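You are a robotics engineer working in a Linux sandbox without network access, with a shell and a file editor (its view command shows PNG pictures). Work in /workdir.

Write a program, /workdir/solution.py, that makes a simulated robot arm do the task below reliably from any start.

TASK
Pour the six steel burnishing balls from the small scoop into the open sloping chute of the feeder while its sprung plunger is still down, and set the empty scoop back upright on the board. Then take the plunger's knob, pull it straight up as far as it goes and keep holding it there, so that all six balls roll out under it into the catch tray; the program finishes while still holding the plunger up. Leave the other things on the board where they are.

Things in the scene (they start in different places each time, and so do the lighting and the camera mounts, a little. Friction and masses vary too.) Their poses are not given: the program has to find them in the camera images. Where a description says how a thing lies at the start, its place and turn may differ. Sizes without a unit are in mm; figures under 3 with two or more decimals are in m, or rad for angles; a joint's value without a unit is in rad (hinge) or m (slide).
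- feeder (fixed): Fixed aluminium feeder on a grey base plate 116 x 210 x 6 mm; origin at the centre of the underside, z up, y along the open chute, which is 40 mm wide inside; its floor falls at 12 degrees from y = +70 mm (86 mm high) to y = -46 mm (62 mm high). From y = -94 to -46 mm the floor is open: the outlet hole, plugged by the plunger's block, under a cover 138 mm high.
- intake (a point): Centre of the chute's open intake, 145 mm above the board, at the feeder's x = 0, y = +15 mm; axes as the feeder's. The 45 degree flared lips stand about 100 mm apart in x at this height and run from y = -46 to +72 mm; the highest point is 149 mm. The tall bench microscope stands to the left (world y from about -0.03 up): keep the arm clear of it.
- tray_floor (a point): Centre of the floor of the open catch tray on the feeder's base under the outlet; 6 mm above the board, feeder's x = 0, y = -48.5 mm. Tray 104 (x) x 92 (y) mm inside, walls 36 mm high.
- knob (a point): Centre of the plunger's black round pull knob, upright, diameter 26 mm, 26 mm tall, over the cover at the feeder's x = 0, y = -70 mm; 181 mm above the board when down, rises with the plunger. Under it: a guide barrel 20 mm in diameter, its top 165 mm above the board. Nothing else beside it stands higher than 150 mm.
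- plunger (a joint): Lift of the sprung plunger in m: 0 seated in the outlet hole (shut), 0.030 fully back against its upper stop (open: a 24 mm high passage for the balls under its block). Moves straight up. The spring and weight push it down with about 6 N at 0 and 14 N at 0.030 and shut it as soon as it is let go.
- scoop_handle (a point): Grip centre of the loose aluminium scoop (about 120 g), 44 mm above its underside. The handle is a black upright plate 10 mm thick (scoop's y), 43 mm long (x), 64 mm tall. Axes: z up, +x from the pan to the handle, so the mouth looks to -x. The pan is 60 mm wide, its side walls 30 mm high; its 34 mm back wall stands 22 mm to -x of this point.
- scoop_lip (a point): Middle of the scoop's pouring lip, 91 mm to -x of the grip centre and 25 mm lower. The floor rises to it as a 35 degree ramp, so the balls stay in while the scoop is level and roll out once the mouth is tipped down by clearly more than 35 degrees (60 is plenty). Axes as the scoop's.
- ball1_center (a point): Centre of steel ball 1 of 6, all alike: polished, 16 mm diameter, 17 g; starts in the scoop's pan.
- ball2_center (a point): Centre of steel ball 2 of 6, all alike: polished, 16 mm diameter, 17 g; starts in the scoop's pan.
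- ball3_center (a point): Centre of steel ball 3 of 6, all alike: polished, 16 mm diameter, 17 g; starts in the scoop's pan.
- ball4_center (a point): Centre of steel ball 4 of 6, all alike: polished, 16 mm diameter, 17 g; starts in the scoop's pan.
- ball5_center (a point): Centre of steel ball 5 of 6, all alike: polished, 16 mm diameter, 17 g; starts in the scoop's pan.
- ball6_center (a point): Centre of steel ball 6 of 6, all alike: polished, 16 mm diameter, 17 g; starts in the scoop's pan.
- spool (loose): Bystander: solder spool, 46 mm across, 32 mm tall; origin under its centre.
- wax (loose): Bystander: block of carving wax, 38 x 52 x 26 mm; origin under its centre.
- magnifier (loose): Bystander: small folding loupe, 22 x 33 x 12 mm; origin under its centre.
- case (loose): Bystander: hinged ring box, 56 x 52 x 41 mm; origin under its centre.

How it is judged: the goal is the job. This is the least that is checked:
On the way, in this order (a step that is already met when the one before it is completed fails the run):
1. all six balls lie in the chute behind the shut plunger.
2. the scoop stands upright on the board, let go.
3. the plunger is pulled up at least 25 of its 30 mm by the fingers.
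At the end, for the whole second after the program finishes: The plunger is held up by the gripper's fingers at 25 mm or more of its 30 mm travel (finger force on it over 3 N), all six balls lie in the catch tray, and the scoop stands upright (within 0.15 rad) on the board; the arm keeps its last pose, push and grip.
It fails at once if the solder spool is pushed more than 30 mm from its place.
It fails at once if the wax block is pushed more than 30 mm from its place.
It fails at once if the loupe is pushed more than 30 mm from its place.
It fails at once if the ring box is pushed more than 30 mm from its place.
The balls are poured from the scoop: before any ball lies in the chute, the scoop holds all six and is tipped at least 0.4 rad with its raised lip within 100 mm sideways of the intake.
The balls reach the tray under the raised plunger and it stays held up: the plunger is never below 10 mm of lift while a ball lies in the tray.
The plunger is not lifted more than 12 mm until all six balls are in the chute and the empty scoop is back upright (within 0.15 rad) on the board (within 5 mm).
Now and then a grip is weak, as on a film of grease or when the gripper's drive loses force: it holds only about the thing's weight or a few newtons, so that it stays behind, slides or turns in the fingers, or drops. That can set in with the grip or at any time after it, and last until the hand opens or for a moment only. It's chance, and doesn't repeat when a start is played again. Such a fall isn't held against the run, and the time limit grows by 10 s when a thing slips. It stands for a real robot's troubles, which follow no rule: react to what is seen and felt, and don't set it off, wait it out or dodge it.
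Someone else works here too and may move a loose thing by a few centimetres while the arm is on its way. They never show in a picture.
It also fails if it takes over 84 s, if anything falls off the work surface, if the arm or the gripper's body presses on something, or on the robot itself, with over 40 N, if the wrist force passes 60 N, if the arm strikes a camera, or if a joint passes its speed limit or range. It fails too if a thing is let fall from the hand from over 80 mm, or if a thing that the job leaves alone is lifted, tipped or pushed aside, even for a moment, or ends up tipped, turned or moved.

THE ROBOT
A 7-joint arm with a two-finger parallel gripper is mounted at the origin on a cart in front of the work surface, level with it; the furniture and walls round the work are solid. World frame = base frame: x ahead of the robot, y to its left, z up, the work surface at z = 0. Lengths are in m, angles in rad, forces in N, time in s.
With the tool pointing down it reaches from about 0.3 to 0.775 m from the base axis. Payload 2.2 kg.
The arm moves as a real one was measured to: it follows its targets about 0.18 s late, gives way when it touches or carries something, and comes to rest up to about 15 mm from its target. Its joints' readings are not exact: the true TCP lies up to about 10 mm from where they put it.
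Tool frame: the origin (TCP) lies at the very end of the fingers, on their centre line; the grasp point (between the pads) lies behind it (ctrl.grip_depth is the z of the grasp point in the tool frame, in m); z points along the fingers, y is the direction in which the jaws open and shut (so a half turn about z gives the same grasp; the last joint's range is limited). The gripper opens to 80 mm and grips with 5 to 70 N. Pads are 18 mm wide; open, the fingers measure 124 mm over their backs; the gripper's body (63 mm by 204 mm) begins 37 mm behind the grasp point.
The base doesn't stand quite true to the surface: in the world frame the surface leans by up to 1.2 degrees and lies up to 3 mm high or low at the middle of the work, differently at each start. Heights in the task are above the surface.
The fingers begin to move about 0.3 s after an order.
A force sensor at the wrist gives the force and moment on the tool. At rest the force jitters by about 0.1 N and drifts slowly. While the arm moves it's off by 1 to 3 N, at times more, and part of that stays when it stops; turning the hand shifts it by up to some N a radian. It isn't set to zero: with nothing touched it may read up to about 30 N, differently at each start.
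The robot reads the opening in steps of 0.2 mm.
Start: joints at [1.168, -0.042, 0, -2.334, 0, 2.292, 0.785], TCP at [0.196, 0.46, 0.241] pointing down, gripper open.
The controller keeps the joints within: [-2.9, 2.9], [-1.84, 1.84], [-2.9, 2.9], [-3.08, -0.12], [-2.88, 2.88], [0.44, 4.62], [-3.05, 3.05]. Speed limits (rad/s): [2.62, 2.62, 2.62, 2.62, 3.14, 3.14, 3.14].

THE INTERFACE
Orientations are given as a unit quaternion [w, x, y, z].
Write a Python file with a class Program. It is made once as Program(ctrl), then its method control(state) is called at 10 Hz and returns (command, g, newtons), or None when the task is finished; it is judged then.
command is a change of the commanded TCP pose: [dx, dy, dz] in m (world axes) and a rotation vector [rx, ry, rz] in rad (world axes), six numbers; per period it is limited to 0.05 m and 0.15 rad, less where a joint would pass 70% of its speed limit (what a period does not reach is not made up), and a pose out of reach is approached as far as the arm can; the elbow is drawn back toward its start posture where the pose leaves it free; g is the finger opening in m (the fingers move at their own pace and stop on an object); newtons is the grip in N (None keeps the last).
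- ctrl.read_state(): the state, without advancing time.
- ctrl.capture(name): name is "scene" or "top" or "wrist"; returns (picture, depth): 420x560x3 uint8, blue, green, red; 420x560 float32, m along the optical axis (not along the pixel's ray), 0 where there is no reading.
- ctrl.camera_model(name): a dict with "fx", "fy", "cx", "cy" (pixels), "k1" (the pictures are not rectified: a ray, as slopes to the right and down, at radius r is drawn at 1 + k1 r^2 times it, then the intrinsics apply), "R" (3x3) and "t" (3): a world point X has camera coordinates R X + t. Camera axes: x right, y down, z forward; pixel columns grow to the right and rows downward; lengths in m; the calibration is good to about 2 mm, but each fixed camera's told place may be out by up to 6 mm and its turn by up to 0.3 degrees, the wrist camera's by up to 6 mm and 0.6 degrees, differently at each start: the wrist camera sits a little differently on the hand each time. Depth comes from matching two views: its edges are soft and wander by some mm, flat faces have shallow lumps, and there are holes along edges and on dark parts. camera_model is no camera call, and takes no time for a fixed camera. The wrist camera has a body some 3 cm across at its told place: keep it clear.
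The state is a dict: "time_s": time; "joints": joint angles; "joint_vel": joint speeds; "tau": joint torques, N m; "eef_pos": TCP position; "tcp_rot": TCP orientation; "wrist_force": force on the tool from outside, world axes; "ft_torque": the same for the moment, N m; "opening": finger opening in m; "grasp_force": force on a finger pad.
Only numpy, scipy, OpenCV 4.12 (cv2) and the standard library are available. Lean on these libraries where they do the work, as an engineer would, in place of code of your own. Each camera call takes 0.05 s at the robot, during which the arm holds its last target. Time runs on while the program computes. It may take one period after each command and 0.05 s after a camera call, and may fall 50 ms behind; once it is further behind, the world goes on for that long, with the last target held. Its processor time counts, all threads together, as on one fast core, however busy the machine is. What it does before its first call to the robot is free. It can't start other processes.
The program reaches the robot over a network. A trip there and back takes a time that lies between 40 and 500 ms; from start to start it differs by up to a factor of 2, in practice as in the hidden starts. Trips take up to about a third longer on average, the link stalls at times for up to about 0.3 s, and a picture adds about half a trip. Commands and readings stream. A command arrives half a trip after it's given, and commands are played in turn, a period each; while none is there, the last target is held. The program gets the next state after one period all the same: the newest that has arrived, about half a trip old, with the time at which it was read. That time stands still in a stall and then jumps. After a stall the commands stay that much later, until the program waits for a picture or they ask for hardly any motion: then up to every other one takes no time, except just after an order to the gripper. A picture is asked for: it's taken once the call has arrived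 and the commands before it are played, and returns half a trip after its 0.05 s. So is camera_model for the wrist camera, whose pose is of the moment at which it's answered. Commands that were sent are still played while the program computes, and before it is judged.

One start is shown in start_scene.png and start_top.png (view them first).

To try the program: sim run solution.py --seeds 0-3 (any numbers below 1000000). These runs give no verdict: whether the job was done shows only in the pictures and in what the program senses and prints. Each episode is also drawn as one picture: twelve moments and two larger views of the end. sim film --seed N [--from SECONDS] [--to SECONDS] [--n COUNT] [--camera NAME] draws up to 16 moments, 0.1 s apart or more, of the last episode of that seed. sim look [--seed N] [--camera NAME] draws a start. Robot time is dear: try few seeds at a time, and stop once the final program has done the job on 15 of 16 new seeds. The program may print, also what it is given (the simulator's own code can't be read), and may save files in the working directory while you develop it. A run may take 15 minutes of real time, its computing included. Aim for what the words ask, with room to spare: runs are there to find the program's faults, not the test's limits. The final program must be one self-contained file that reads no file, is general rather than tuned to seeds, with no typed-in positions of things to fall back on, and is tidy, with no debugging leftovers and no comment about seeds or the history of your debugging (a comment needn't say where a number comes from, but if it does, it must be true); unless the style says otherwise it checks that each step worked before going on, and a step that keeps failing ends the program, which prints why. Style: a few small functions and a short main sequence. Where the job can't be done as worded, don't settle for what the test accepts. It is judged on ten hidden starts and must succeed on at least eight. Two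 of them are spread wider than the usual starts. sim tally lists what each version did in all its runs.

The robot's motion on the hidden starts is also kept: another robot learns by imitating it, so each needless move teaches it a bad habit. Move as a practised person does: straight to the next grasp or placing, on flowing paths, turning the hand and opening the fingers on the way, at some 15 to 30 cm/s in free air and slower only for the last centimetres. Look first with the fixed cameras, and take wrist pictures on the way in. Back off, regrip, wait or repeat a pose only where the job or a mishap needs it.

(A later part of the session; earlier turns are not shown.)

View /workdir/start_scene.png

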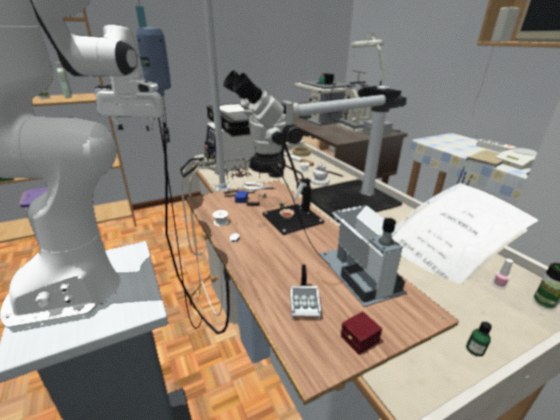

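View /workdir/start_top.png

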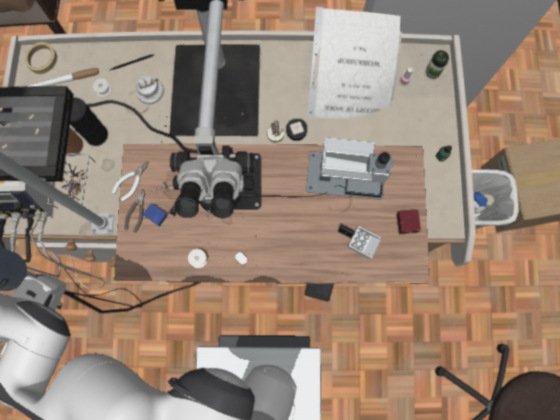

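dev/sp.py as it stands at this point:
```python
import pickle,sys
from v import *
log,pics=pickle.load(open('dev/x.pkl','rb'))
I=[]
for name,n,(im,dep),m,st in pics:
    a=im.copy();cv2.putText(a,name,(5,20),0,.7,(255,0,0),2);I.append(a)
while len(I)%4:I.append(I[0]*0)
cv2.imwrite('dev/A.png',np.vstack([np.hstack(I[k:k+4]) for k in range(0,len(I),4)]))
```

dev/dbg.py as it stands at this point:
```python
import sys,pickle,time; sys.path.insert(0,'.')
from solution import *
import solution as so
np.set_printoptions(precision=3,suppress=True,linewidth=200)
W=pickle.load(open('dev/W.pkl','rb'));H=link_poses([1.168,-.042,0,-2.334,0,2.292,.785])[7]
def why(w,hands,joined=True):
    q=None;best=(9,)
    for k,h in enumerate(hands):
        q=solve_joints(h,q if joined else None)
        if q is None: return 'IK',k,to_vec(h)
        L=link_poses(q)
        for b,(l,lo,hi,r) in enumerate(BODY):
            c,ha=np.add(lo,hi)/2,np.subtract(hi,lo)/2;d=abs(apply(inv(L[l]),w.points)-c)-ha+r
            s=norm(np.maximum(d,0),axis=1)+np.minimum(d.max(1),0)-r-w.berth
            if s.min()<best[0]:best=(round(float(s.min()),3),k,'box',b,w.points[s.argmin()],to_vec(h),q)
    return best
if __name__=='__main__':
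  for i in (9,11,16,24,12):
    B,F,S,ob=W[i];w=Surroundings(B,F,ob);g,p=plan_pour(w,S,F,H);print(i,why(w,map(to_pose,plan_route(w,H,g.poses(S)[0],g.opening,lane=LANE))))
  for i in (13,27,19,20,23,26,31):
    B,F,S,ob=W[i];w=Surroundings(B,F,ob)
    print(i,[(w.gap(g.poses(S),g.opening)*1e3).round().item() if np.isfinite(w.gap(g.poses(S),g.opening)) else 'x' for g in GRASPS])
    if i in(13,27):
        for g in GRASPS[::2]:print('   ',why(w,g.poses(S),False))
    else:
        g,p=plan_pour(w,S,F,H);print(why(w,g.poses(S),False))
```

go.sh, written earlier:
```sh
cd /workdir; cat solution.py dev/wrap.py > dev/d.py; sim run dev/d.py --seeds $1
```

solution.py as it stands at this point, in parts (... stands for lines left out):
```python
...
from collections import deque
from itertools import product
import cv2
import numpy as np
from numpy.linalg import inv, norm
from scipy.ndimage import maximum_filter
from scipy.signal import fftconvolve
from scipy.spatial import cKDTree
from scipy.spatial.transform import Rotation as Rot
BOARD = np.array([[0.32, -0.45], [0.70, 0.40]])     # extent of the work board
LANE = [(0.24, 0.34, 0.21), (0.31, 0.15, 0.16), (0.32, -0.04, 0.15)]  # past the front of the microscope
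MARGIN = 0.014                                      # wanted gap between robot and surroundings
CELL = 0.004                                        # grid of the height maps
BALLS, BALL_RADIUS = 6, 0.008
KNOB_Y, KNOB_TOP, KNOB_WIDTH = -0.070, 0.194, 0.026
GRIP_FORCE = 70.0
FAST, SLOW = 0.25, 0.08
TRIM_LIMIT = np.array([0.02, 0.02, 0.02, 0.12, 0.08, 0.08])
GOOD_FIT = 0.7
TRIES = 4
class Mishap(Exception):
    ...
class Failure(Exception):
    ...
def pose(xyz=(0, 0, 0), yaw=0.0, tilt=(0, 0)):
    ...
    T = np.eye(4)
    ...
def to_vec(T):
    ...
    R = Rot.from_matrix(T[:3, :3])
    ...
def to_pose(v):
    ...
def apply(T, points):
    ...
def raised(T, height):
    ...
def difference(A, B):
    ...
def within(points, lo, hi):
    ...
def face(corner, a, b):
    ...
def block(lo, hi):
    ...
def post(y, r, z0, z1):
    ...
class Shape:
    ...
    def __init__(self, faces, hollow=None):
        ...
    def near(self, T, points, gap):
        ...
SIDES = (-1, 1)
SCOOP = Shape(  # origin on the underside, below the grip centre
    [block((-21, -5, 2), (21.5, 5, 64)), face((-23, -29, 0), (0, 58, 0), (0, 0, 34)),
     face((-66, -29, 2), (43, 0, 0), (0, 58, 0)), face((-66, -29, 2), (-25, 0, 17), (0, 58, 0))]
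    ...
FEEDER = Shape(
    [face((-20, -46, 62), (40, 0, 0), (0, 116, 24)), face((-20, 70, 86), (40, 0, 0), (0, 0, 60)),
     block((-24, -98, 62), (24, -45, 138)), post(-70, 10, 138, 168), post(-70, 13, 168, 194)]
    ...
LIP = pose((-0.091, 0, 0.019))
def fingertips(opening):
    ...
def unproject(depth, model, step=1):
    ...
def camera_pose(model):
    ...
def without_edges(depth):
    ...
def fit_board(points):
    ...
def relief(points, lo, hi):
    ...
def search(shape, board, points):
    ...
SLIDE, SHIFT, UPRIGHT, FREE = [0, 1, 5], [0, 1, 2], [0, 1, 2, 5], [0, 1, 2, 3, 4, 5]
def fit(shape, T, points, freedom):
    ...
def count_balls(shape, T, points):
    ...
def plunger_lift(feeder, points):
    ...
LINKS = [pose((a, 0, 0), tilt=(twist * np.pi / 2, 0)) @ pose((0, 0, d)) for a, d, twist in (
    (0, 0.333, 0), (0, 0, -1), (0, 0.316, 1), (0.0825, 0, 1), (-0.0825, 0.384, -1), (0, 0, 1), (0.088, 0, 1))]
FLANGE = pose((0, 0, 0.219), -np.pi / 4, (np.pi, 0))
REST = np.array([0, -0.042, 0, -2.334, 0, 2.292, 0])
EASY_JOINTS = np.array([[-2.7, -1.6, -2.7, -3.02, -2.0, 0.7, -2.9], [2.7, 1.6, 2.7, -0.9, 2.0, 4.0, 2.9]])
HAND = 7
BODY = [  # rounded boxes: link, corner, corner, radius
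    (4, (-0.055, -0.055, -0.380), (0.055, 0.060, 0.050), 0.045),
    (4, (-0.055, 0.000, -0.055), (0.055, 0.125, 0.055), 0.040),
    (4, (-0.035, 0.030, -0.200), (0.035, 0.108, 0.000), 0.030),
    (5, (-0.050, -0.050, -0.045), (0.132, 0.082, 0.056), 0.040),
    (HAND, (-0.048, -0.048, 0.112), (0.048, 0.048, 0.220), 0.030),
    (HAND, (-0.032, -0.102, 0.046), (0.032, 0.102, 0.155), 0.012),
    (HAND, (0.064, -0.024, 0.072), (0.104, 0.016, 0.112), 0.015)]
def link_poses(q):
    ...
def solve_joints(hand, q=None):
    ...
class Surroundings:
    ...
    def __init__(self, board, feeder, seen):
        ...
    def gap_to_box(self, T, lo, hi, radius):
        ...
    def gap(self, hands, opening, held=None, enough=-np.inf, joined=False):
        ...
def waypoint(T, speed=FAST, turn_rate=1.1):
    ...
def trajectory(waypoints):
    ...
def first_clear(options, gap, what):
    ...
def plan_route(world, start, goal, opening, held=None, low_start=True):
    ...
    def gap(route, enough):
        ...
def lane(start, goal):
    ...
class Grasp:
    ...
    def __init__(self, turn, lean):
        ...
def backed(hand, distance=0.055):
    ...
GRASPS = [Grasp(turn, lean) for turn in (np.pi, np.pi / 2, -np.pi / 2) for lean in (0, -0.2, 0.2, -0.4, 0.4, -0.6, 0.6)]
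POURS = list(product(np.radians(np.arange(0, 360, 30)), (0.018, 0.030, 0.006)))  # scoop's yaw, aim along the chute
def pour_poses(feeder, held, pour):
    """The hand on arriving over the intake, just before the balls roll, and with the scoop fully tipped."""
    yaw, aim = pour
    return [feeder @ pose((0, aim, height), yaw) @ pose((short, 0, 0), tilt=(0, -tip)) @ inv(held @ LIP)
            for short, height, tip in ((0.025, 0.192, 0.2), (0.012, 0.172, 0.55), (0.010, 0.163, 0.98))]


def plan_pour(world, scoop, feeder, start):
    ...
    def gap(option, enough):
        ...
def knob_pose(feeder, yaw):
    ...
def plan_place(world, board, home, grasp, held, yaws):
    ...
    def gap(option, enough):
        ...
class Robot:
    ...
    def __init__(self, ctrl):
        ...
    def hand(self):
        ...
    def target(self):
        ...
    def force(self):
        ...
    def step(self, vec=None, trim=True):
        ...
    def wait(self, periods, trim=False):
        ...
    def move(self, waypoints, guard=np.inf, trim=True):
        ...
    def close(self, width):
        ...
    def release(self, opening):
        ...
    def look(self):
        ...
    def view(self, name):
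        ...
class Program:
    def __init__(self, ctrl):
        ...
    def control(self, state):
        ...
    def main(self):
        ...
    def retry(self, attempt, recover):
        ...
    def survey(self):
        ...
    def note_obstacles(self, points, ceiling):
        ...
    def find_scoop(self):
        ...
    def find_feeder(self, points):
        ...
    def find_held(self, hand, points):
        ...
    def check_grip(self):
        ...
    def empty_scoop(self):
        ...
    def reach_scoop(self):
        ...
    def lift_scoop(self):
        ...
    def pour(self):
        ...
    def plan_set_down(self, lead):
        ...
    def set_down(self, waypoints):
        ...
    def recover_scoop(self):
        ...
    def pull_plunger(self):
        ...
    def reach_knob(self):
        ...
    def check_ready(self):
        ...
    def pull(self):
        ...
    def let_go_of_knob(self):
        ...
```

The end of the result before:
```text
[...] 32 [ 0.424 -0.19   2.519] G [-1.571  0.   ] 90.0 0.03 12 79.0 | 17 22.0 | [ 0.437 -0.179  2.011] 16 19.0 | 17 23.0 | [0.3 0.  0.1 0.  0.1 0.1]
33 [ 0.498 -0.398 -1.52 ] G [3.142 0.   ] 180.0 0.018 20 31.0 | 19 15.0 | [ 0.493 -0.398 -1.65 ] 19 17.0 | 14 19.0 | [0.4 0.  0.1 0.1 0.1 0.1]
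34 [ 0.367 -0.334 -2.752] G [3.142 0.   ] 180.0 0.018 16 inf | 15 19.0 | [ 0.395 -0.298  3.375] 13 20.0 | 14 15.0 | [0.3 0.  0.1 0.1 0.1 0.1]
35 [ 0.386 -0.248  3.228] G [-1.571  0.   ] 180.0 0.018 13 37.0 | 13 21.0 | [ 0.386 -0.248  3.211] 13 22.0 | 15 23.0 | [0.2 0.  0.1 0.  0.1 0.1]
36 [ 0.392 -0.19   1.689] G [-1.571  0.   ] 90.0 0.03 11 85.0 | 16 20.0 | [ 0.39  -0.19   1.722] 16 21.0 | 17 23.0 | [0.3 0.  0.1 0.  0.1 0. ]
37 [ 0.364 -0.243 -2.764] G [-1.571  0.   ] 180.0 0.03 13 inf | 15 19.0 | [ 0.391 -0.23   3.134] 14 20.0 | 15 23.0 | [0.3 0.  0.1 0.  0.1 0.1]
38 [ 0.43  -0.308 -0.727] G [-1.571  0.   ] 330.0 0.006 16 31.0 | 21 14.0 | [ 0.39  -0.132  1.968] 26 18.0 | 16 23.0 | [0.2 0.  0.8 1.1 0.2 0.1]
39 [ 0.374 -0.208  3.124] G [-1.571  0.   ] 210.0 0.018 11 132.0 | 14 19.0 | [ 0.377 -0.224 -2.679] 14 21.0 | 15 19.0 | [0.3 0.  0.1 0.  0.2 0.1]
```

```bash
cd /workdir; sed -i 's/(0.012, 0.172, 0.55), (0.010, 0.163, 0.98)/(0.012, 0.174, 0.55), (0.010, 0.165, 0.98)/; s/(0.025, 0.192, 0.2)/(0.025, 0.194, 0.2)/' solution.py; bash dev/go.sh 0-1; sim tally
```

```text
seed 0: ran (42.73 s, 1.23 s of it while the program computed)
  peaks (forces smoothed over 0.04 s; joint_speed as a share of its limit): {'wrist_N': 24.0, 'joint_speed': 0.64}
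  printed:
    0 __init__ fing 1.00 [-3 -3  1  0  0  0]
    0.0 survey F 0.65 [-8  0  0  0 -1 39]
    0.0 survey S 0.91 [ -3  -2   0   0  -2 112]
    4.9 find_scoop S 0.98 [ 8 -3 -3  0  0 13]
    7.7 find_held S 0.87 [   2   -4    8 -199 -175   -2]
       balls 11
    At 7.7 s: the scoop has slipped in the fingers.
    7.8 find_held S 0.92 [ -2   1  -7  43 -18 -23]
    9.9 find_scoop S 0.98 [ 3 -1  7  0  0 -2]
    10.8 find_scoop S 0.98 [ 0  0 -4  0  0  2]
    13.6 find_held S 0.93 [   3    1   16 -202 -212   42]
       balls 10
    At 13.6 s: the scoop has slipped in the fingers.
    13.7 find_held S 0.91 [  0   0   1  -9 -12  -1]
    15.8 find_scoop S 0.98 [ 3 -2  6  0  0 -3]
    16.7 find_scoop S 0.95 [ 0  0 -5  0  0  7]
    19.5 find_held S 0.92 [  -1   -4   17 -194 -235  -59]
       balls 11
    At 19.5 s: the scoop has slipped in the fingers.
    19.7 find_held S 0.94 [ -1   0   5 -38 -38 -13]
    21.8 find_scoop S 0.98 [ 0  0  4  0  0 -1]
    22.8 find_scoop S 0.98 [ -1  -1  -5   0   0 -12]
    25.6 find_held S 0.99 [  1   0  -6  -1  -5 -12]
       balls 17
    28.1 find_held S 0.99 [ -3  -3   0 -16  18  -3]
       balls 17
    28.1 find_feeder F 0.92 [ 0  2  0  0  0 -4]
    30.9 find_held S 0.99 [ 2  2  0 -3 -4 22]
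       balls 0
    36.8 find_feeder F 0.96 [ -3  -1  -2   0   0 -10]
       balls 6
    36.8 check_ready S 0.96 [-11   2   1   0   0 -20]
    41.3 find_feeder F 0.96 [-2  5  5  0  0  4]
       lift 0.0302
       balls 0
    Done: the balls have left the chute and the plunger is held up.
    tag 4184 grasp [3.1 0. ] [5.76  0.018] F [ 0.596 -0.31 ]
seed 1: ran (25.9 s, 0.62 s of it while the program computed)
  peaks (forces smoothed over 0.04 s; joint_speed as a share of its limit): {'wrist_N': 23.08, 'joint_speed': 0.56}
  printed:
    0 __init__ fing 0.99 [-2  4  1  0  0  0]
    0.0 survey F 0.71 [ -3  -5   0   0   0 -16]
    0.0 survey S 0.95 [  1  -3   0  -1   0 -37]
    4.5 find_scoop S 0.99 [ 4 -2  4  1  0 68]
    7.1 find_held S 1.00 [  0  -1   2 -36 -22 -10]
       balls 9
    9.0 find_held S 1.00 [ 0 -1  0 -4  3  4]
       balls 11
    9.0 find_feeder F 0.86 [ 8  6  1  0  0 22]
    11.5 find_held S 1.00 [ 0  0  1 14 11  2]
       balls 0
    17.2 find_feeder F 0.97 [ -3 -10  -2   0   0   1]
       balls 5
    At 17.2 s: only 5 balls are seen in the chute.
    18.2 find_feeder F 0.97 [ -3   1   4   0   0 -10]
       balls 5
    At 18.2 s: only 5 balls are seen in the chute.
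    19.2 find_feeder F 0.97 [ 0  1  0  0  0 -7]
       balls 5
    At 19.2 s: only 5 balls are seen in the chute.
    20.1 find_feeder F 0.96 [0 2 0 0 0 4]
       balls 6
    20.1 check_ready S 0.87 [-11   4  -4   0   0  15]
    24.6 find_feeder F 0.95 [ 1 -2  1  0  0  1]
       lift 0.0304
       balls 0
    Done: the balls have left the chute and the plunger is held up.
    tag 1236 grasp [-1.6  0. ] [2.094 0.018] F [ 0.582 -0.232]
seed 0 drawn, picture: /workdir/pics/film_43_0.png
seed 1 drawn, picture: /workdir/pics/film_43_1.png
2 run
version 1, dev/cap.py: 8 runs, on seeds 0-7; peak wrist force 0 N, highest fall 0 mm, largest shift of a thing to be left alone 0 mm
version 2, dev/cap.py: 32 runs, on seeds 8-39; peak wrist force 0 N, highest fall 0 mm, largest shift of a thing to be left alone 0 mm
version 3, dev/x.py: 1 runs, on seeds 1; peak wrist force 40 N, highest fall 16 mm, largest shift of a thing to be left alone 0 mm
version 4, dev/d.py: 2 runs, on seeds 0-1; peak wrist force 24 N, highest fall 86 mm, largest shift of a thing to be left alone 0 mm
The program as it stands hasn't run.
```

View /workdir/pics/film_43_0.png

```bash
cd /workdir; cat > dev/sp.py <<'E'
import pickle,sys,cv2,numpy as np
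I=[]
for t in sys.argv[1:]:
  log,pics,R,_,_=pickle.load(open(f'dev/r{t}.pkl','rb'))
  for n,(im,dep),st in pics[3:]:
    if n!='wrist':continue
    a=cv2.resize(im,None,fx=.7,fy=.7,interpolation=cv2.INTER_AREA);cv2.putText(a,f"{t} {st['time_s']:.1f}",(5,20),0,.7,(255,0,0),2);I.append(a)
while len(I)%5:I.append(I[0]*0)
cv2.imwrite('dev/A.png',np.vstack([np.hstack(I[k:k+5]) for k in range(0,len(I),5)]))
E
python3 dev/sp.py 4184 1236
cat > dev/lg.py <<'E'
from dbg import *
log,pics,R,_,_=pickle.load(open(f'dev/r{sys.argv[1]}.pkl','rb'))
for st,ref,trim,op in log:
    if float(sys.argv[2])<=st['time_s']<=float(sys.argv[3]):
        print(f"{st['time_s']:.2f}",(ref*1e3).round().astype(int),((to_vec(link_poses(st['joints'])[7])-ref)*1e3).round().astype(int),(trim*1e3).round().astype(int),f"{op*1e3:.0f} {st['opening']*1e3:.1f} {st['grasp_force']:.1f}",(st['wrist_force']-log[0][0]['wrist_force']).round(1),st['ft_torque'].round(2))
E
python3 dev/lg.py 4184 4 11;  python3 dev/lg.py 4184 36 44
```

View /workdir/dev/A.png

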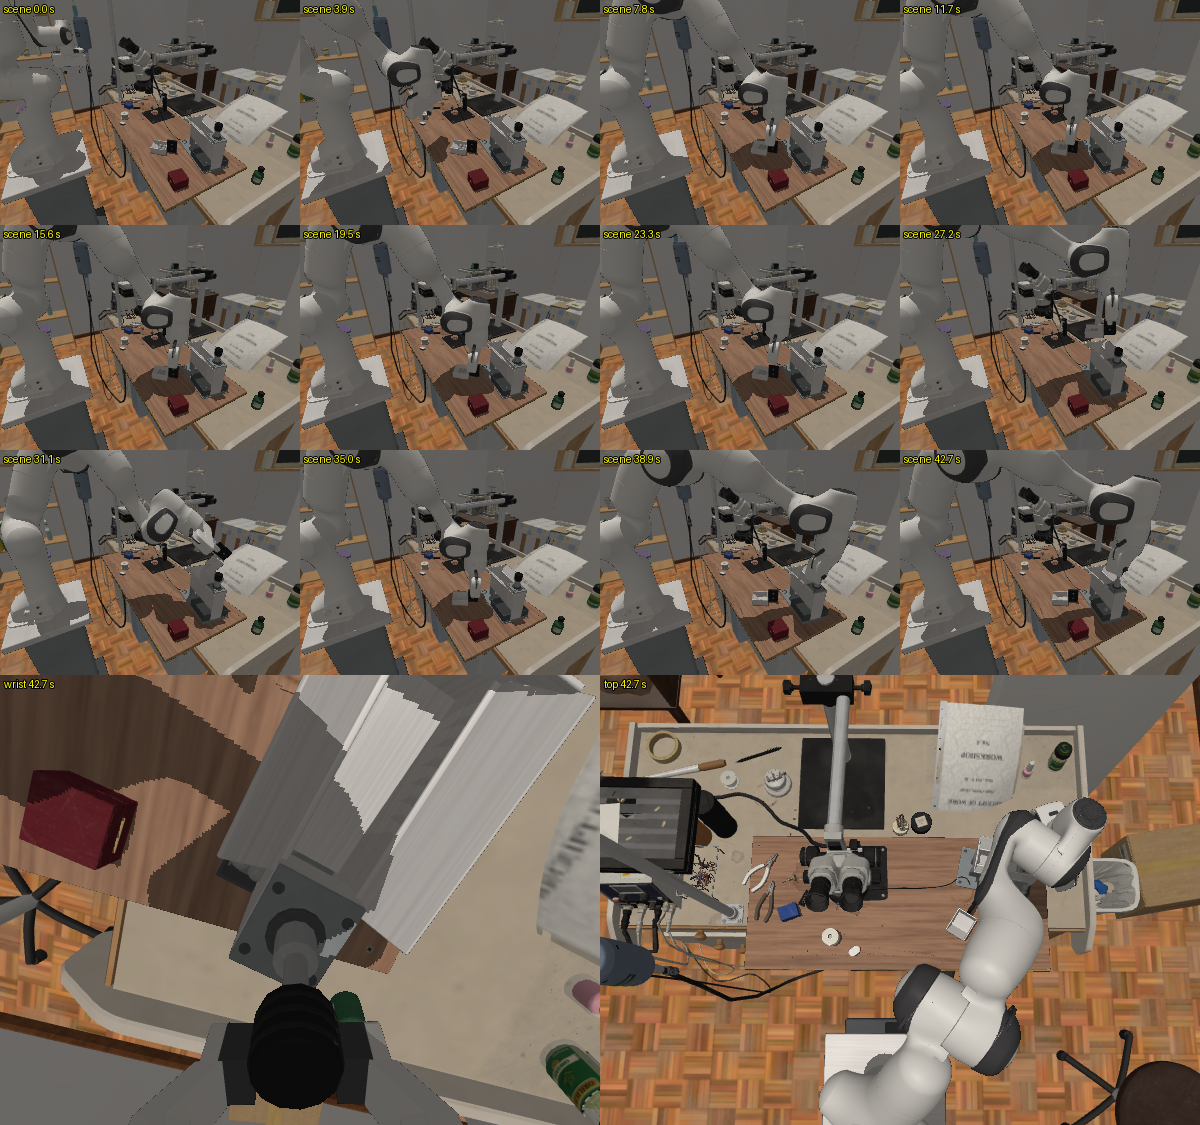

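```text
4.00 [ 433 -181  131 2303   -7   -7] [ -77   75   15 -123  -54  -53] [-4  0  2 36 -3 -6] 38 38.0 0.0 [-4.4 -0.7  0.7] [ 0.04 -0.14 -0.07]
4.09 [ 448 -200  128 2339   -8   -8] [ -80   80   13 -137  -61  -68] [-3  1  2 33  1 -2] 38 38.0 0.0 [-3.2 -1.7  0.5] [-0.   -0.19 -0.07]
4.19 [ 463 -218  124 2373   -9   -9] [ -82   83   12 -154  -60  -77] [-2  2  2 30  5  2] 38 38.0 0.0 [-3.5 -1.9 -0.2] [ 0.01 -0.12 -0.06]
4.30 [ 473 -231  118 2398  -10   -9] [ -77   79   18 -159  -55  -56] [-1  3  2 30  9  6] 38 38.0 0.0 [-4.4 -1.5 -0.1] [ 0.03 -0.05 -0.07]
4.40 [ 479 -239  111 2411  -10  -10] [ -64   68   28 -139  -45  -18] [-1  4  1 31 13  9] 38 38.0 0.0 [-4.7 -1.1  0.7] [ 0.07 -0.13 -0.07]
4.50 [ 481 -241  105 2416  -10  -10] [ -47   53   34 -103  -24   10] [-1  4  0 31 17  8] 38 38.0 0.0 [-3.3 -1.6  0.6] [ 0.11 -0.19 -0.06]
4.59 [ 481 -241  103 2416  -10  -10] [-34  40  33 -69  -3  20] [ 0  4 -1 30 18  5] 38 38.0 0.0 [-2.8 -1.9  0.3] [ 0.14 -0.21 -0.06]
4.69 [ 482 -241  101 2417  -10  -10] [-26  29  26 -44  16  21] [ 1  4  0 28 14  4] 38 38.0 0.0 [-3.6 -2.8  0.6] [ 0.15 -0.22 -0.06]
4.97 [ 483 -242   97 2419  -10  -10] [-23  19   7 -22  42  -1] [ 2  4  1 26 10  4] 38 38.0 0.0 [-4.  -1.9 -0.2] [ 0.2  -0.19 -0.07]
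5.06 [ 485 -242   91 2422  -11  -10] [-25  20  12 -25  40  -4] [ 3  3  2 24  6  5] 38 38.0 0.0 [-4.3 -1.7  0.2] [ 0.23 -0.18 -0.07]
5.16 [ 487 -243   83 2425  -11  -10] [-25  21  18 -28  35  -6] [ 4  2  3 24  2  6] 38 38.0 0.0 [-4.6 -2.   0.1] [ 0.19 -0.18 -0.06]
5.27 [ 488 -243   76 2427  -11  -10] [-24  22  24 -31  27  -9] [ 5  1  4 27 -2  7] 38 38.0 0.0 [-3.9 -2.1  0.5] [ 0.19 -0.19 -0.07]
5.37 [ 489 -243   68 2429  -11  -10] [-22  22  30 -33  19 -11] [ 6  0  5 30 -5  9] 38 38.0 0.0 [-4.1 -1.7  0.6] [ 0.19 -0.19 -0.07]
5.47 [ 489 -243   60 2429  -11  -10] [-20  22  34 -32  11 -11] [ 7 -1  6 33 -6 11] 38 38.0 0.0 [-4.3 -1.7  0.6] [ 0.18 -0.17 -0.07]
5.56 [ 489 -243   53 2429  -11  -10] [-18  20  37 -28   7 -10] [ 8 -2  6 35 -7 12] 38 38.0 0.0 [-4.  -1.7  1. ] [ 0.16 -0.17 -0.06]
5.67 [ 489 -243   47 2429  -11  -10] [-17  19  35 -24   5  -8] [ 9 -3  7 38 -8 13] 38 38.0 0.0 [-3.6 -1.8  0.8] [ 0.16 -0.18 -0.06]
5.76 [ 489 -243   45 2429  -11  -10] [-15  17  31 -20   5  -7] [10 -4  8 41 -9 14] 38 38.0 0.0 [-4.  -2.1  0.4] [ 0.15 -0.16 -0.06]
5.87 [ 489 -243   44 2429  -11  -10] [-14  16  24 -17   4  -7] [ 11  -5   8  43 -10  15] 38 38.0 0.0 [-4.  -2.2  0.3] [ 0.16 -0.16 -0.06]
5.97 [ 489 -243   44 2429  -11  -10] [-13  16  18 -16   3  -6] [ 12  -6   8  46 -10  16] 0 38.0 0.0 [-3.7 -1.9  0.6] [ 0.15 -0.15 -0.06]
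6.07 [ 489 -243   44 2429  -11  -10] [-12  15  14 -16  -1  -5] [ 13  -7   8  48 -10  17] 0 38.0 0.0 [-4.1 -1.5  0.2] [ 0.16 -0.16 -0.06]
6.16 [ 489 -243   44 2429  -11  -10] [-11  14  12 -13  -3  -4] [ 13  -7   8  48 -10  17] 0 38.0 0.0 [-4.2 -1.7  0.1] [ 0.15 -0.16 -0.06]
6.27 [ 489 -243   44 2429  -11  -10] [-9 13 11 -6 -5 -3] [ 13  -7   8  48 -10  17] 0 38.0 0.0 [-4.4 -2.   0.2] [ 0.15 -0.14 -0.06]
6.37 [ 489 -243   44 2429  -11  -10] [-8 11 11  1 -6 -2] [ 13  -7   8  48 -10  17] 0 37.6 0.0 [-4.1 -2.   0.3] [ 0.14 -0.15 -0.06]
6.47 [ 489 -243   44 2429  -11  -10] [-7 10 11  8 -6 -2] [ 13  -7   8  48 -10  17] 0 30.3 0.0 [-4.4 -2.   0.4] [ 0.14 -0.14 -0.05]
6.57 [ 489 -243   44 2429  -11  -10] [-7  9 10 15 -6 -2] [ 13  -7   8  48 -10  17] 0 20.6 0.0 [-4.4 -2.1  0.1] [ 0.15 -0.14 -0.05]
6.67 [ 489 -243   44 2429  -11  -10] [-7  9  9 22 -6 -2] [ 13  -7   8  48 -10  17] 0 10.7 0.0 [-4.  -2.2  0.4] [ 0.1  -0.16 -0.03]
6.76 [ 489 -243   44 2429  -11  -10] [-6  8  9 25 -6 -2] [ 13  -7   8  48 -10  17] 0 9.5 69.6 [-5.  -1.3  3.4] [ 0.23  0.15 -0.06]
6.87 [ 489 -243   46 2429  -11  -10] [-6  8  7 27 -6 -2] [13 -8  7 44 -9 17] 0 9.7 52.5 [-4.6 -1.4  1.8] [ 0.19  0.02 -0.05]
6.97 [ 489 -243   50 2429  -11  -10] [-6  8  3 28 -5 -2] [14 -9  7 40 -8 18] 0 9.9 9.4 [-4.3 -1.8  1.2] [ 0.14 -0.1  -0.06]
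7.06 [ 489 -243   56 2429  -11  -10] [-6  8 -4 28 -5 -2] [ 15 -10   7  36  -8  18] 0 9.9 9.0 [-4.3 -1.8  1.1] [ 0.11 -0.08 -0.06]
7.17 [ 489 -243   61 2429  -11  -10] [ -5   7 -10  26  -3  -2] [ 16 -11   7  32  -7  18] 0 9.9 9.0 [-4.6 -1.2  1. ] [ 0.22 -0.03 -0.07]
7.27 [ 489 -243   65 2429  -11  -10] [ -5   7 -13  23  -1  -2] [ 17 -12   7  28  -7  18] 0 9.9 9.0 [-4.5 -1.4 -0.9] [ 0.19 -0.1  -0.07]
7.37 [ 489 -243   66 2429  -11  -10] [ -4   5 -12  20   1   2] [ 17 -12   7  25  -7  18] 0 9.9 9.0 [-4.3 -1.5 -0.8] [ 0.19 -0.09 -0.07]
7.47 [ 489 -243   64 2429  -11  -10] [-2  3 -6 16  2  8] [ 17 -12   7  25  -7  18] 0 9.9 9.0 [-4.5 -1.7 -0.8] [ 0.17 -0.1  -0.05]
7.90 [ 489 -243   60 2429  -11  -10] [ 1  1  8  5 -3 14] [ 17 -12   7  25  -7  18] 0 9.1 9.0 [-4.2 -1.8  0.1] [ 0.18 -0.1  -0.05]
8.01 [ 489 -243   54 2429  -11  -10] [ 1  1 14  5 -3 14] [ 17 -12   7  25  -7  18] 0 9.1 9.0 [-4.4 -2.1  0.8] [ 0.13 -0.05 -0.05]
8.12 [ 489 -243   49 2429  -11  -10] [ 1  1 20  5 -3 13] [ 17 -12   7  25  -7  18] 0 9.3 9.0 [-4.1 -2.2  1. ] [ 0.08 -0.12 -0.05]
8.21 [ 489 -243   45 2429  -11  -10] [ 0  1 23  5 -4 11] [ 17 -12   7  25  -7  18] 0 9.5 9.0 [-4.4 -2.2  1.3] [ 0.05 -0.1  -0.05]
8.31 [ 489 -243   44 2429  -11  -10] [ 0  1 23  5 -7  9] [ 17 -12   7  25  -7  18] 0 9.7 9.0 [-4.3 -2.5  1.3] [ 0.06 -0.1  -0.04]
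8.41 [ 489 -243   44 2429  -11  -10] [-1  2 21  5 -9  5] [ 17 -12   7  25  -7  18] 38 9.9 9.0 [-4.2 -2.2  1.4] [ 0.11 -0.12 -0.04]
8.52 [ 489 -243   44 2429  -11  -10] [-1  3 18  5 -9  2] [ 17 -12   7  25  -7  18] 38 9.9 9.0 [-4.2 -1.8  1.1] [ 0.12 -0.13 -0.03]
8.61 [ 489 -243   44 2429  -11  -10] [-2  3 15  6 -8  1] [ 17 -12   7  25  -7  18] 38 9.9 9.0 [-4.1 -2.3  0.7] [ 0.09 -0.11 -0.04]
8.72 [ 489 -243   44 2429  -11  -10] [-2  3 13  6 -7  1] [ 17 -12   7  25  -7  18] 38 9.9 9.0 [-4.1 -2.1  1.2] [ 0.08 -0.1  -0.04]
8.82 [ 489 -243   44 2429  -11  -10] [-2  3 12  6 -7  0] [ 17 -12   7  25  -7  18] 38 10.3 0.0 [-4.  -1.9  0.3] [ 0.14 -0.16 -0.05]
8.91 [ 489 -243   44 2429  -11  -10] [-2  3 12  6 -7 -1] [ 17 -12   7  25  -7  18] 38 16.9 0.0 [-4.2 -2.   0.3] [ 0.15 -0.14 -0.05]
9.01 [ 489 -243   47 2429  -11  -10] [-2  4  8  5 -7 -1] [ 17 -13   6  24  -6  18] 38 26.6 0.0 [-4.1 -1.9  0.4] [ 0.15 -0.13 -0.05]
9.12 [ 489 -243   55 2429  -11  -10] [-2  4  1  5 -7 -1] [ 18 -13   5  24  -5  19] 38 35.9 0.0 [-4.2 -2.1  0.3] [ 0.14 -0.14 -0.06]
9.22 [ 489 -243   67 2429  -11  -10] [ -2   4 -11   5  -6  -1] [ 18 -14   5  23  -4  19] 38 37.8 0.0 [-4.2 -2.1  0.3] [ 0.14 -0.14 -0.06]
9.31 [ 489 -243   81 2429  -11  -10] [ -2   4 -26   5  -5  -1] [ 18 -14   5  22  -3  19] 38 38.0 0.0 [-4.3 -2.   0.2] [ 0.17 -0.12 -0.05]
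9.42 [ 489 -244   91 2429  -11  -10] [ -1   2 -35   5  -3   2] [ 19 -15   5  21  -3  19] 38 38.0 0.0 [-4.3 -1.9 -0.3] [ 0.16 -0.12 -0.05]
9.45 [ 489 -244   97 2429  -11  -10] [  0   2 -40   5  -2   5] [ 19 -15   5  21  -3  18] 38 38.0 0.0 [-4.2 -1.8 -0.3] [ 0.17 -0.13 -0.05]
9.62 [ 489 -244   99 2429  -11  -10] [  3   0 -29   4   0  12] [ 18 -15   5  20  -3  16] 38 38.0 0.0 [-3.4 -1.9 -0.1] [ 0.16 -0.15 -0.05]
9.71 [ 490 -244  104 2429  -11  -10] [  4  -1 -22   4  -2  14] [ 17 -14   5  20  -2  14] 38 38.0 0.0 [-4.1 -1.9 -0.1] [ 0.17 -0.15 -0.05]
10.10 [ 490 -244  109 2428  -11  -10] [ 4 -2 -5  1 -6 13] [ 16 -14   5  20  -1  12] 38 38.0 0.0 [-4.2 -1.9  0.1] [ 0.17 -0.12 -0.05]
10.21 [ 491 -244  111 2428  -11  -10] [ 3 -2 -7  1 -6 12] [ 16 -14   6  20   0  10] 38 38.0 0.0 [-4.2 -1.8 -0.1] [ 0.17 -0.14 -0.06]
10.32 [ 492 -245  110 2427  -11  -10] [ 2 -1 -6  2 -4 10] [ 15 -13   6  20   1   9] 38 38.0 0.0 [-4.1 -2.1 -0.2] [ 0.16 -0.13 -0.05]
10.42 [ 492 -245  106 2427  -11  -10] [ 2 -1  0  2 -3  7] [ 15 -13   6  19   1   8] 38 38.0 0.0 [-4.2 -1.8  0.2] [ 0.16 -0.13 -0.05]
10.50 [ 492 -245  106 2427  -11  -10] [ 2  0  3  1 -3  6] [ 15 -13   6  19   1   7] 38 38.0 0.0 [-4.  -1.9  0.4] [ 0.17 -0.14 -0.05]
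10.60 [ 492 -245  104 2427  -11  -10] [ 2  0  7  1 -3  5] [ 14 -13   6  19   2   6] 38 38.0 0.0 [-3.9 -1.9  0.7] [ 0.17 -0.13 -0.06]
10.89 [ 492 -245  100 2428  -11  -10] [ 1  0 12 -1 -3  3] [ 14 -13   5  19   2   6] 38 38.0 0.0 [-4.1 -1.9  0.4] [ 0.15 -0.15 -0.06]
10.98 [ 492 -244   94 2428  -11  -10] [ 1  0 18 -2 -3  3] [ 14 -13   5  20   3   5] 38 38.0 0.0 [-4.  -1.9  0.1] [ 0.16 -0.14 -0.05]
36.08 [ 573 -362  245 2047  -10  -13] [-40  57 -20 311 -20  18] [ 18 -16   5  11 -16 -14] 52 52.0 0.0 [-4.3 -1.1  0.5] [ 0.15 -0.11 -0.06]
36.18 [ 580 -372  234 1994   -7  -13] [-40  55  11 292 -21  18] [ 19 -16   4   5 -14 -17] 52 52.0 0.0 [-4.7 -1.2  0.4] [ 0.16 -0.12 -0.07]
36.27 [ 585 -380  226 1955   -6  -13] [-39  52  34 267 -20  17] [ 20 -17   3   0 -13 -19] 52 52.0 0.0 [-4.  -1.2  1.7] [ 0.18 -0.13 -0.06]
36.38 [ 588 -385  222 1933   -5  -14] [-34  43  46 215 -17  15] [ 20 -17   2   0 -12 -21] 52 52.0 0.0 [-4.  -0.8  1.2] [ 0.17 -0.13 -0.07]
36.48 [ 589 -386  220 1926   -5  -14] [-28  33  44 162 -15  12] [ 20 -17   1   3 -11 -23] 52 52.0 0.0 [-2.9 -0.8  1.6] [ 0.17 -0.15 -0.07]
36.58 [ 588 -386  218 1925   -5  -14] [-19  21  34  99 -10   7] [ 20 -16   2   3 -11 -22] 52 52.0 0.0 [-2.9 -0.5  0.8] [ 0.14 -0.18 -0.08]
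37.13 [ 588 -386  214 1923   -5  -14] [ 1 -1  7 -1  6 -5] [ 20 -16   1   4 -12 -21] 52 52.0 0.0 [-2.9 -0.7  0.5] [ 0.14 -0.21 -0.08]
37.24 [ 587 -386  208 1920   -5  -14] [ 3 -1 14  1  5 -4] [ 20 -16   1   4 -13 -21] 52 52.0 0.0 [-2.9 -0.6  0.5] [ 0.13 -0.21 -0.08]
37.33 [ 586 -387  200 1917   -4  -14] [ 4 -1 22  3  5 -4] [ 20 -16   1   5 -14 -20] 52 52.0 0.0 [-2.8 -0.4  0.5] [ 0.14 -0.2  -0.08]
37.44 [ 586 -386  192 1916   -4  -14] [ 4 -1 29  3  6 -5] [ 20 -15   1   6 -15 -19] 52 52.0 0.0 [-2.8 -0.5  0.6] [ 0.14 -0.22 -0.08]
37.54 [ 585 -386  184 1916   -4  -14] [ 3 -2 33  1  9 -9] [ 20 -15   1   7 -16 -18] 52 52.0 0.0 [-2.8 -0.8  0.5] [ 0.15 -0.2  -0.08]
37.64 [ 585 -386  178 1916   -4  -14] [  3  -3  34   0  12 -11] [ 19 -15   1   8 -18 -16] 52 52.0 0.0 [-3.1 -0.5  0.7] [ 0.14 -0.21 -0.08]
37.74 [ 585 -386  174 1916   -4  -14] [  3  -3  30  -1  12 -12] [ 19 -14   1   9 -20 -14] 52 52.0 0.0 [-2.7 -0.5  0.9] [ 0.12 -0.22 -0.08]
37.84 [ 585 -386  173 1916   -4  -14] [  4  -4  22  -2  11 -12] [ 18 -14   1   9 -21 -13] 52 52.0 0.0 [-2.9 -0.6  0.7] [ 0.12 -0.22 -0.08]
37.92 [ 585 -386  173 1916   -4  -14] [  4  -4  15  -2   9 -11] [ 18 -13   1   9 -23 -11] 0 52.0 0.0 [-2.6 -0.8  0.2] [ 0.11 -0.23 -0.07]
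38.04 [ 585 -386  173 1916   -4  -14] [  4  -3   8  -1   7 -10] [ 17 -13   1  10 -24  -9] 0 52.0 0.0 [-2.9 -0.3  0.1] [ 0.13 -0.21 -0.08]
38.14 [ 585 -386  173 1916   -4  -14] [  4  -3   4  -1   4 -10] [ 17 -13   1  10 -24  -9] 0 52.0 0.0 [-3.  -0.3  0. ] [ 0.13 -0.21 -0.07]
38.24 [ 585 -386  173 1916   -4  -14] [ 4 -2  3 -1  1 -8] [ 17 -13   1  10 -24  -9] 0 52.0 0.0 [-2.7 -0.7  0.5] [ 0.12 -0.2  -0.08]
38.34 [ 585 -386  173 1916   -4  -14] [ 5 -2  3 -1 -1 -7] [ 17 -13   1  10 -24  -9] 0 51.6 0.0 [-2.6 -0.6  0.5] [ 0.13 -0.21 -0.08]
38.44 [ 585 -386  173 1916   -4  -14] [ 5 -2  2 -2 -3 -7] [ 17 -13   1  10 -24  -9] 0 44.2 0.0 [-2.6 -0.5  0.5] [ 0.12 -0.2  -0.08]
38.54 [ 585 -386  173 1916   -4  -14] [ 5 -2  2 -2 -4 -8] [ 17 -13   1  10 -24  -9] 0 34.7 0.1 [-2.6 -0.5  0.4] [ 0.12 -0.19 -0.08]
38.64 [ 585 -386  173 1916   -4  -14] [  1  -4   2  -7   0 -12] [ 17 -13   1  10 -24  -9] 0 25.0 52.1 [-2.8  3.6  1.9] [ 1.2  -0.59 -0.25]
38.74 [ 585 -386  178 1916   -4  -14] [  1  -4  -3  -8  -3 -13] [ 17 -13   1  10 -24  -9] 0 25.0 69.9 [-5.1  0.2  1.5] [ 0.18  0.36 -0.1 ]
38.84 [ 585 -386  183 1916   -4  -14] [  1  -4  -8  -7  -3 -13] [ 17 -13   1  10 -24  -9] 0 25.0 69.9 [-5.4 -0.6  1.4] [ 0.02  0.48 -0.09]
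38.94 [ 585 -386  188 1916   -4  -14] [  1  -4 -13  -8  -3 -13] [ 17 -13   1  10 -24  -9] 0 25.0 69.9 [-5.1 -0.5  0.6] [ 0.01  0.47 -0.08]
39.03 [ 585 -387  193 1916   -4  -14] [  1  -4 -18  -8  -4 -13] [ 17 -13   1  10 -24  -9] 0 25.0 69.9 [-5.  -0.8 -1.5] [-0.09  0.4  -0.08]
39.14 [ 585 -387  198 1916   -4  -14] [  1  -3 -23  -8  -4 -14] [ 17 -13   1  10 -24  -9] 0 25.0 69.9 [-4.7 -0.9 -3.9] [-0.19  0.37 -0.08]
39.24 [ 585 -387  203 1916   -4  -14] [  1  -3 -28  -8  -5 -14] [ 17 -13   1  10 -24  -9] 0 25.0 70.0 [-4.4 -1.2 -5.9] [-0.29  0.32 -0.07]
39.33 [ 585 -387  208 1916   -4  -14] [  1  -3 -32  -8  -6 -14] [ 17 -13   1  10 -24  -9] 0 25.0 70.0 [-4.6 -1.  -6.4] [-0.3   0.37 -0.06]
39.43 [ 585 -387  213 1916   -4  -14] [  1  -3 -35  -8  -7 -14] [ 17 -13   1  10 -24  -9] 0 25.0 70.0 [-4.  -1.9 -6.9] [-0.44  0.3  -0.07]
39.53 [ 585 -387  218 1916   -4  -14] [  1  -3 -36  -9  -8 -13] [ 17 -13   1  10 -24  -9] 0 25.0 70.0 [-3.1 -2.3 -8. ] [-0.6   0.2  -0.07]
39.64 [ 585 -387  223 1916   -4  -14] [  1  -3 -37  -9 -10 -12] [ 17 -13   1  10 -24  -9] 0 25.0 70.0 [-1.7 -2.7 -8.9] [-0.76  0.06 -0.07]
39.74 [ 585 -387  228 1916   -4  -14] [  1  -3 -38  -9 -11 -11] [ 17 -13   1  10 -24  -9] 0 25.0 70.0 [-1.1 -3.8 -9.8] [-0.9  -0.07 -0.09]
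39.84 [ 585 -387  231 1916   -4  -14] [  1  -3 -38  -9 -11  -9] [ 17 -13   1  10 -24  -9] 0 25.0 70.0 [ -0.8  -3.8 -10.6] [-0.96 -0.14 -0.1 ]
39.93 [ 585 -387  234 1916   -4  -14] [  1  -3 -38  -9 -11  -9] [ 17 -13   1  10 -24  -9] 0 25.0 70.0 [ -0.5  -4.  -11.1] [-0.98 -0.17 -0.1 ]
40.03 [ 585 -387  237 1916   -4  -14] [  1  -3 -38  -9 -11 -10] [ 17 -13   1  10 -24  -9] 0 25.0 70.0 [ -0.7  -3.7 -12.3] [-1.   -0.21 -0.1 ]
40.12 [ 585 -387  240 1916   -4  -14] [  1  -3 -38  -9 -10 -11] [ 17 -13   1  10 -24  -9] 0 25.0 70.0 [ -0.8  -3.9 -12.6] [-1.02 -0.24 -0.09]
40.24 [ 585 -387  243 1916   -4  -14] [  1  -3 -39  -9 -11 -11] [ 17 -13   1  10 -24  -9] 0 24.8 70.0 [ -1.7  -3.9 -13. ] [-0.88 -0.43 -0.08]
40.33 [ 585 -387  246 1916   -4  -14] [  1  -3 -40  -9 -11 -12] [ 17 -13   1  10 -24  -9] 0 24.8 70.0 [ -1.2  -3.7 -14. ] [-0.84 -0.52 -0.08]
40.44 [ 585 -387  249 1916   -4  -14] [  1  -3 -43  -9 -12 -13] [ 17 -13   1  10 -24  -9] 0 24.8 70.0 [  0.7  -5.1 -17.2] [-1.22 -0.93 -0.11]
40.54 [ 585 -387  249 1916   -4  -14] [  1  -3 -43  -9 -12 -13] [ 17 -13   1  10 -24  -9] 0 24.8 70.0 [  0.8  -5.2 -19.4] [-1.3  -0.98 -0.1 ]
40.64 [ 585 -387  249 1916   -4  -14] [  1  -3 -43  -9 -12 -14] [ 17 -13   1  10 -24  -9] 0 24.8 70.0 [  1.6  -5.6 -21.6] [-1.46 -1.13 -0.11]
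40.74 [ 585 -387  249 1916   -4  -14] [  1  -3 -43  -9 -12 -14] [ 17 -13   1  10 -24  -9] 0 24.8 70.0 [  2.   -5.9 -22.6] [-1.54 -1.23 -0.13]
40.83 [ 585 -387  249 1916   -4  -14] [  1  -3 -43  -9 -13 -14] [ 17 -13   1  10 -24  -9] 0 24.8 70.0 [  2.   -5.8 -22.6] [-1.54 -1.22 -0.13]
40.94 [ 585 -387  249 1916   -4  -14] [  1  -3 -43  -9 -13 -14] [ 17 -13   1  10 -24  -9] 0 24.8 70.0 [  1.9  -5.8 -22.5] [-1.53 -1.23 -0.14]
41.04 [ 585 -387  249 1916   -4  -14] [  1  -3 -43  -9 -13 -14] [ 17 -13   1  10 -24  -9] 0 24.8 70.0 [  2.   -5.7 -22.5] [-1.54 -1.21 -0.14]
41.14 [ 585 -387  249 1916   -4  -14] [  1  -3 -43  -9 -13 -14] [ 17 -13   1  10 -24  -9] 0 24.8 70.0 [  1.9  -5.8 -22.5] [-1.53 -1.21 -0.13]
```

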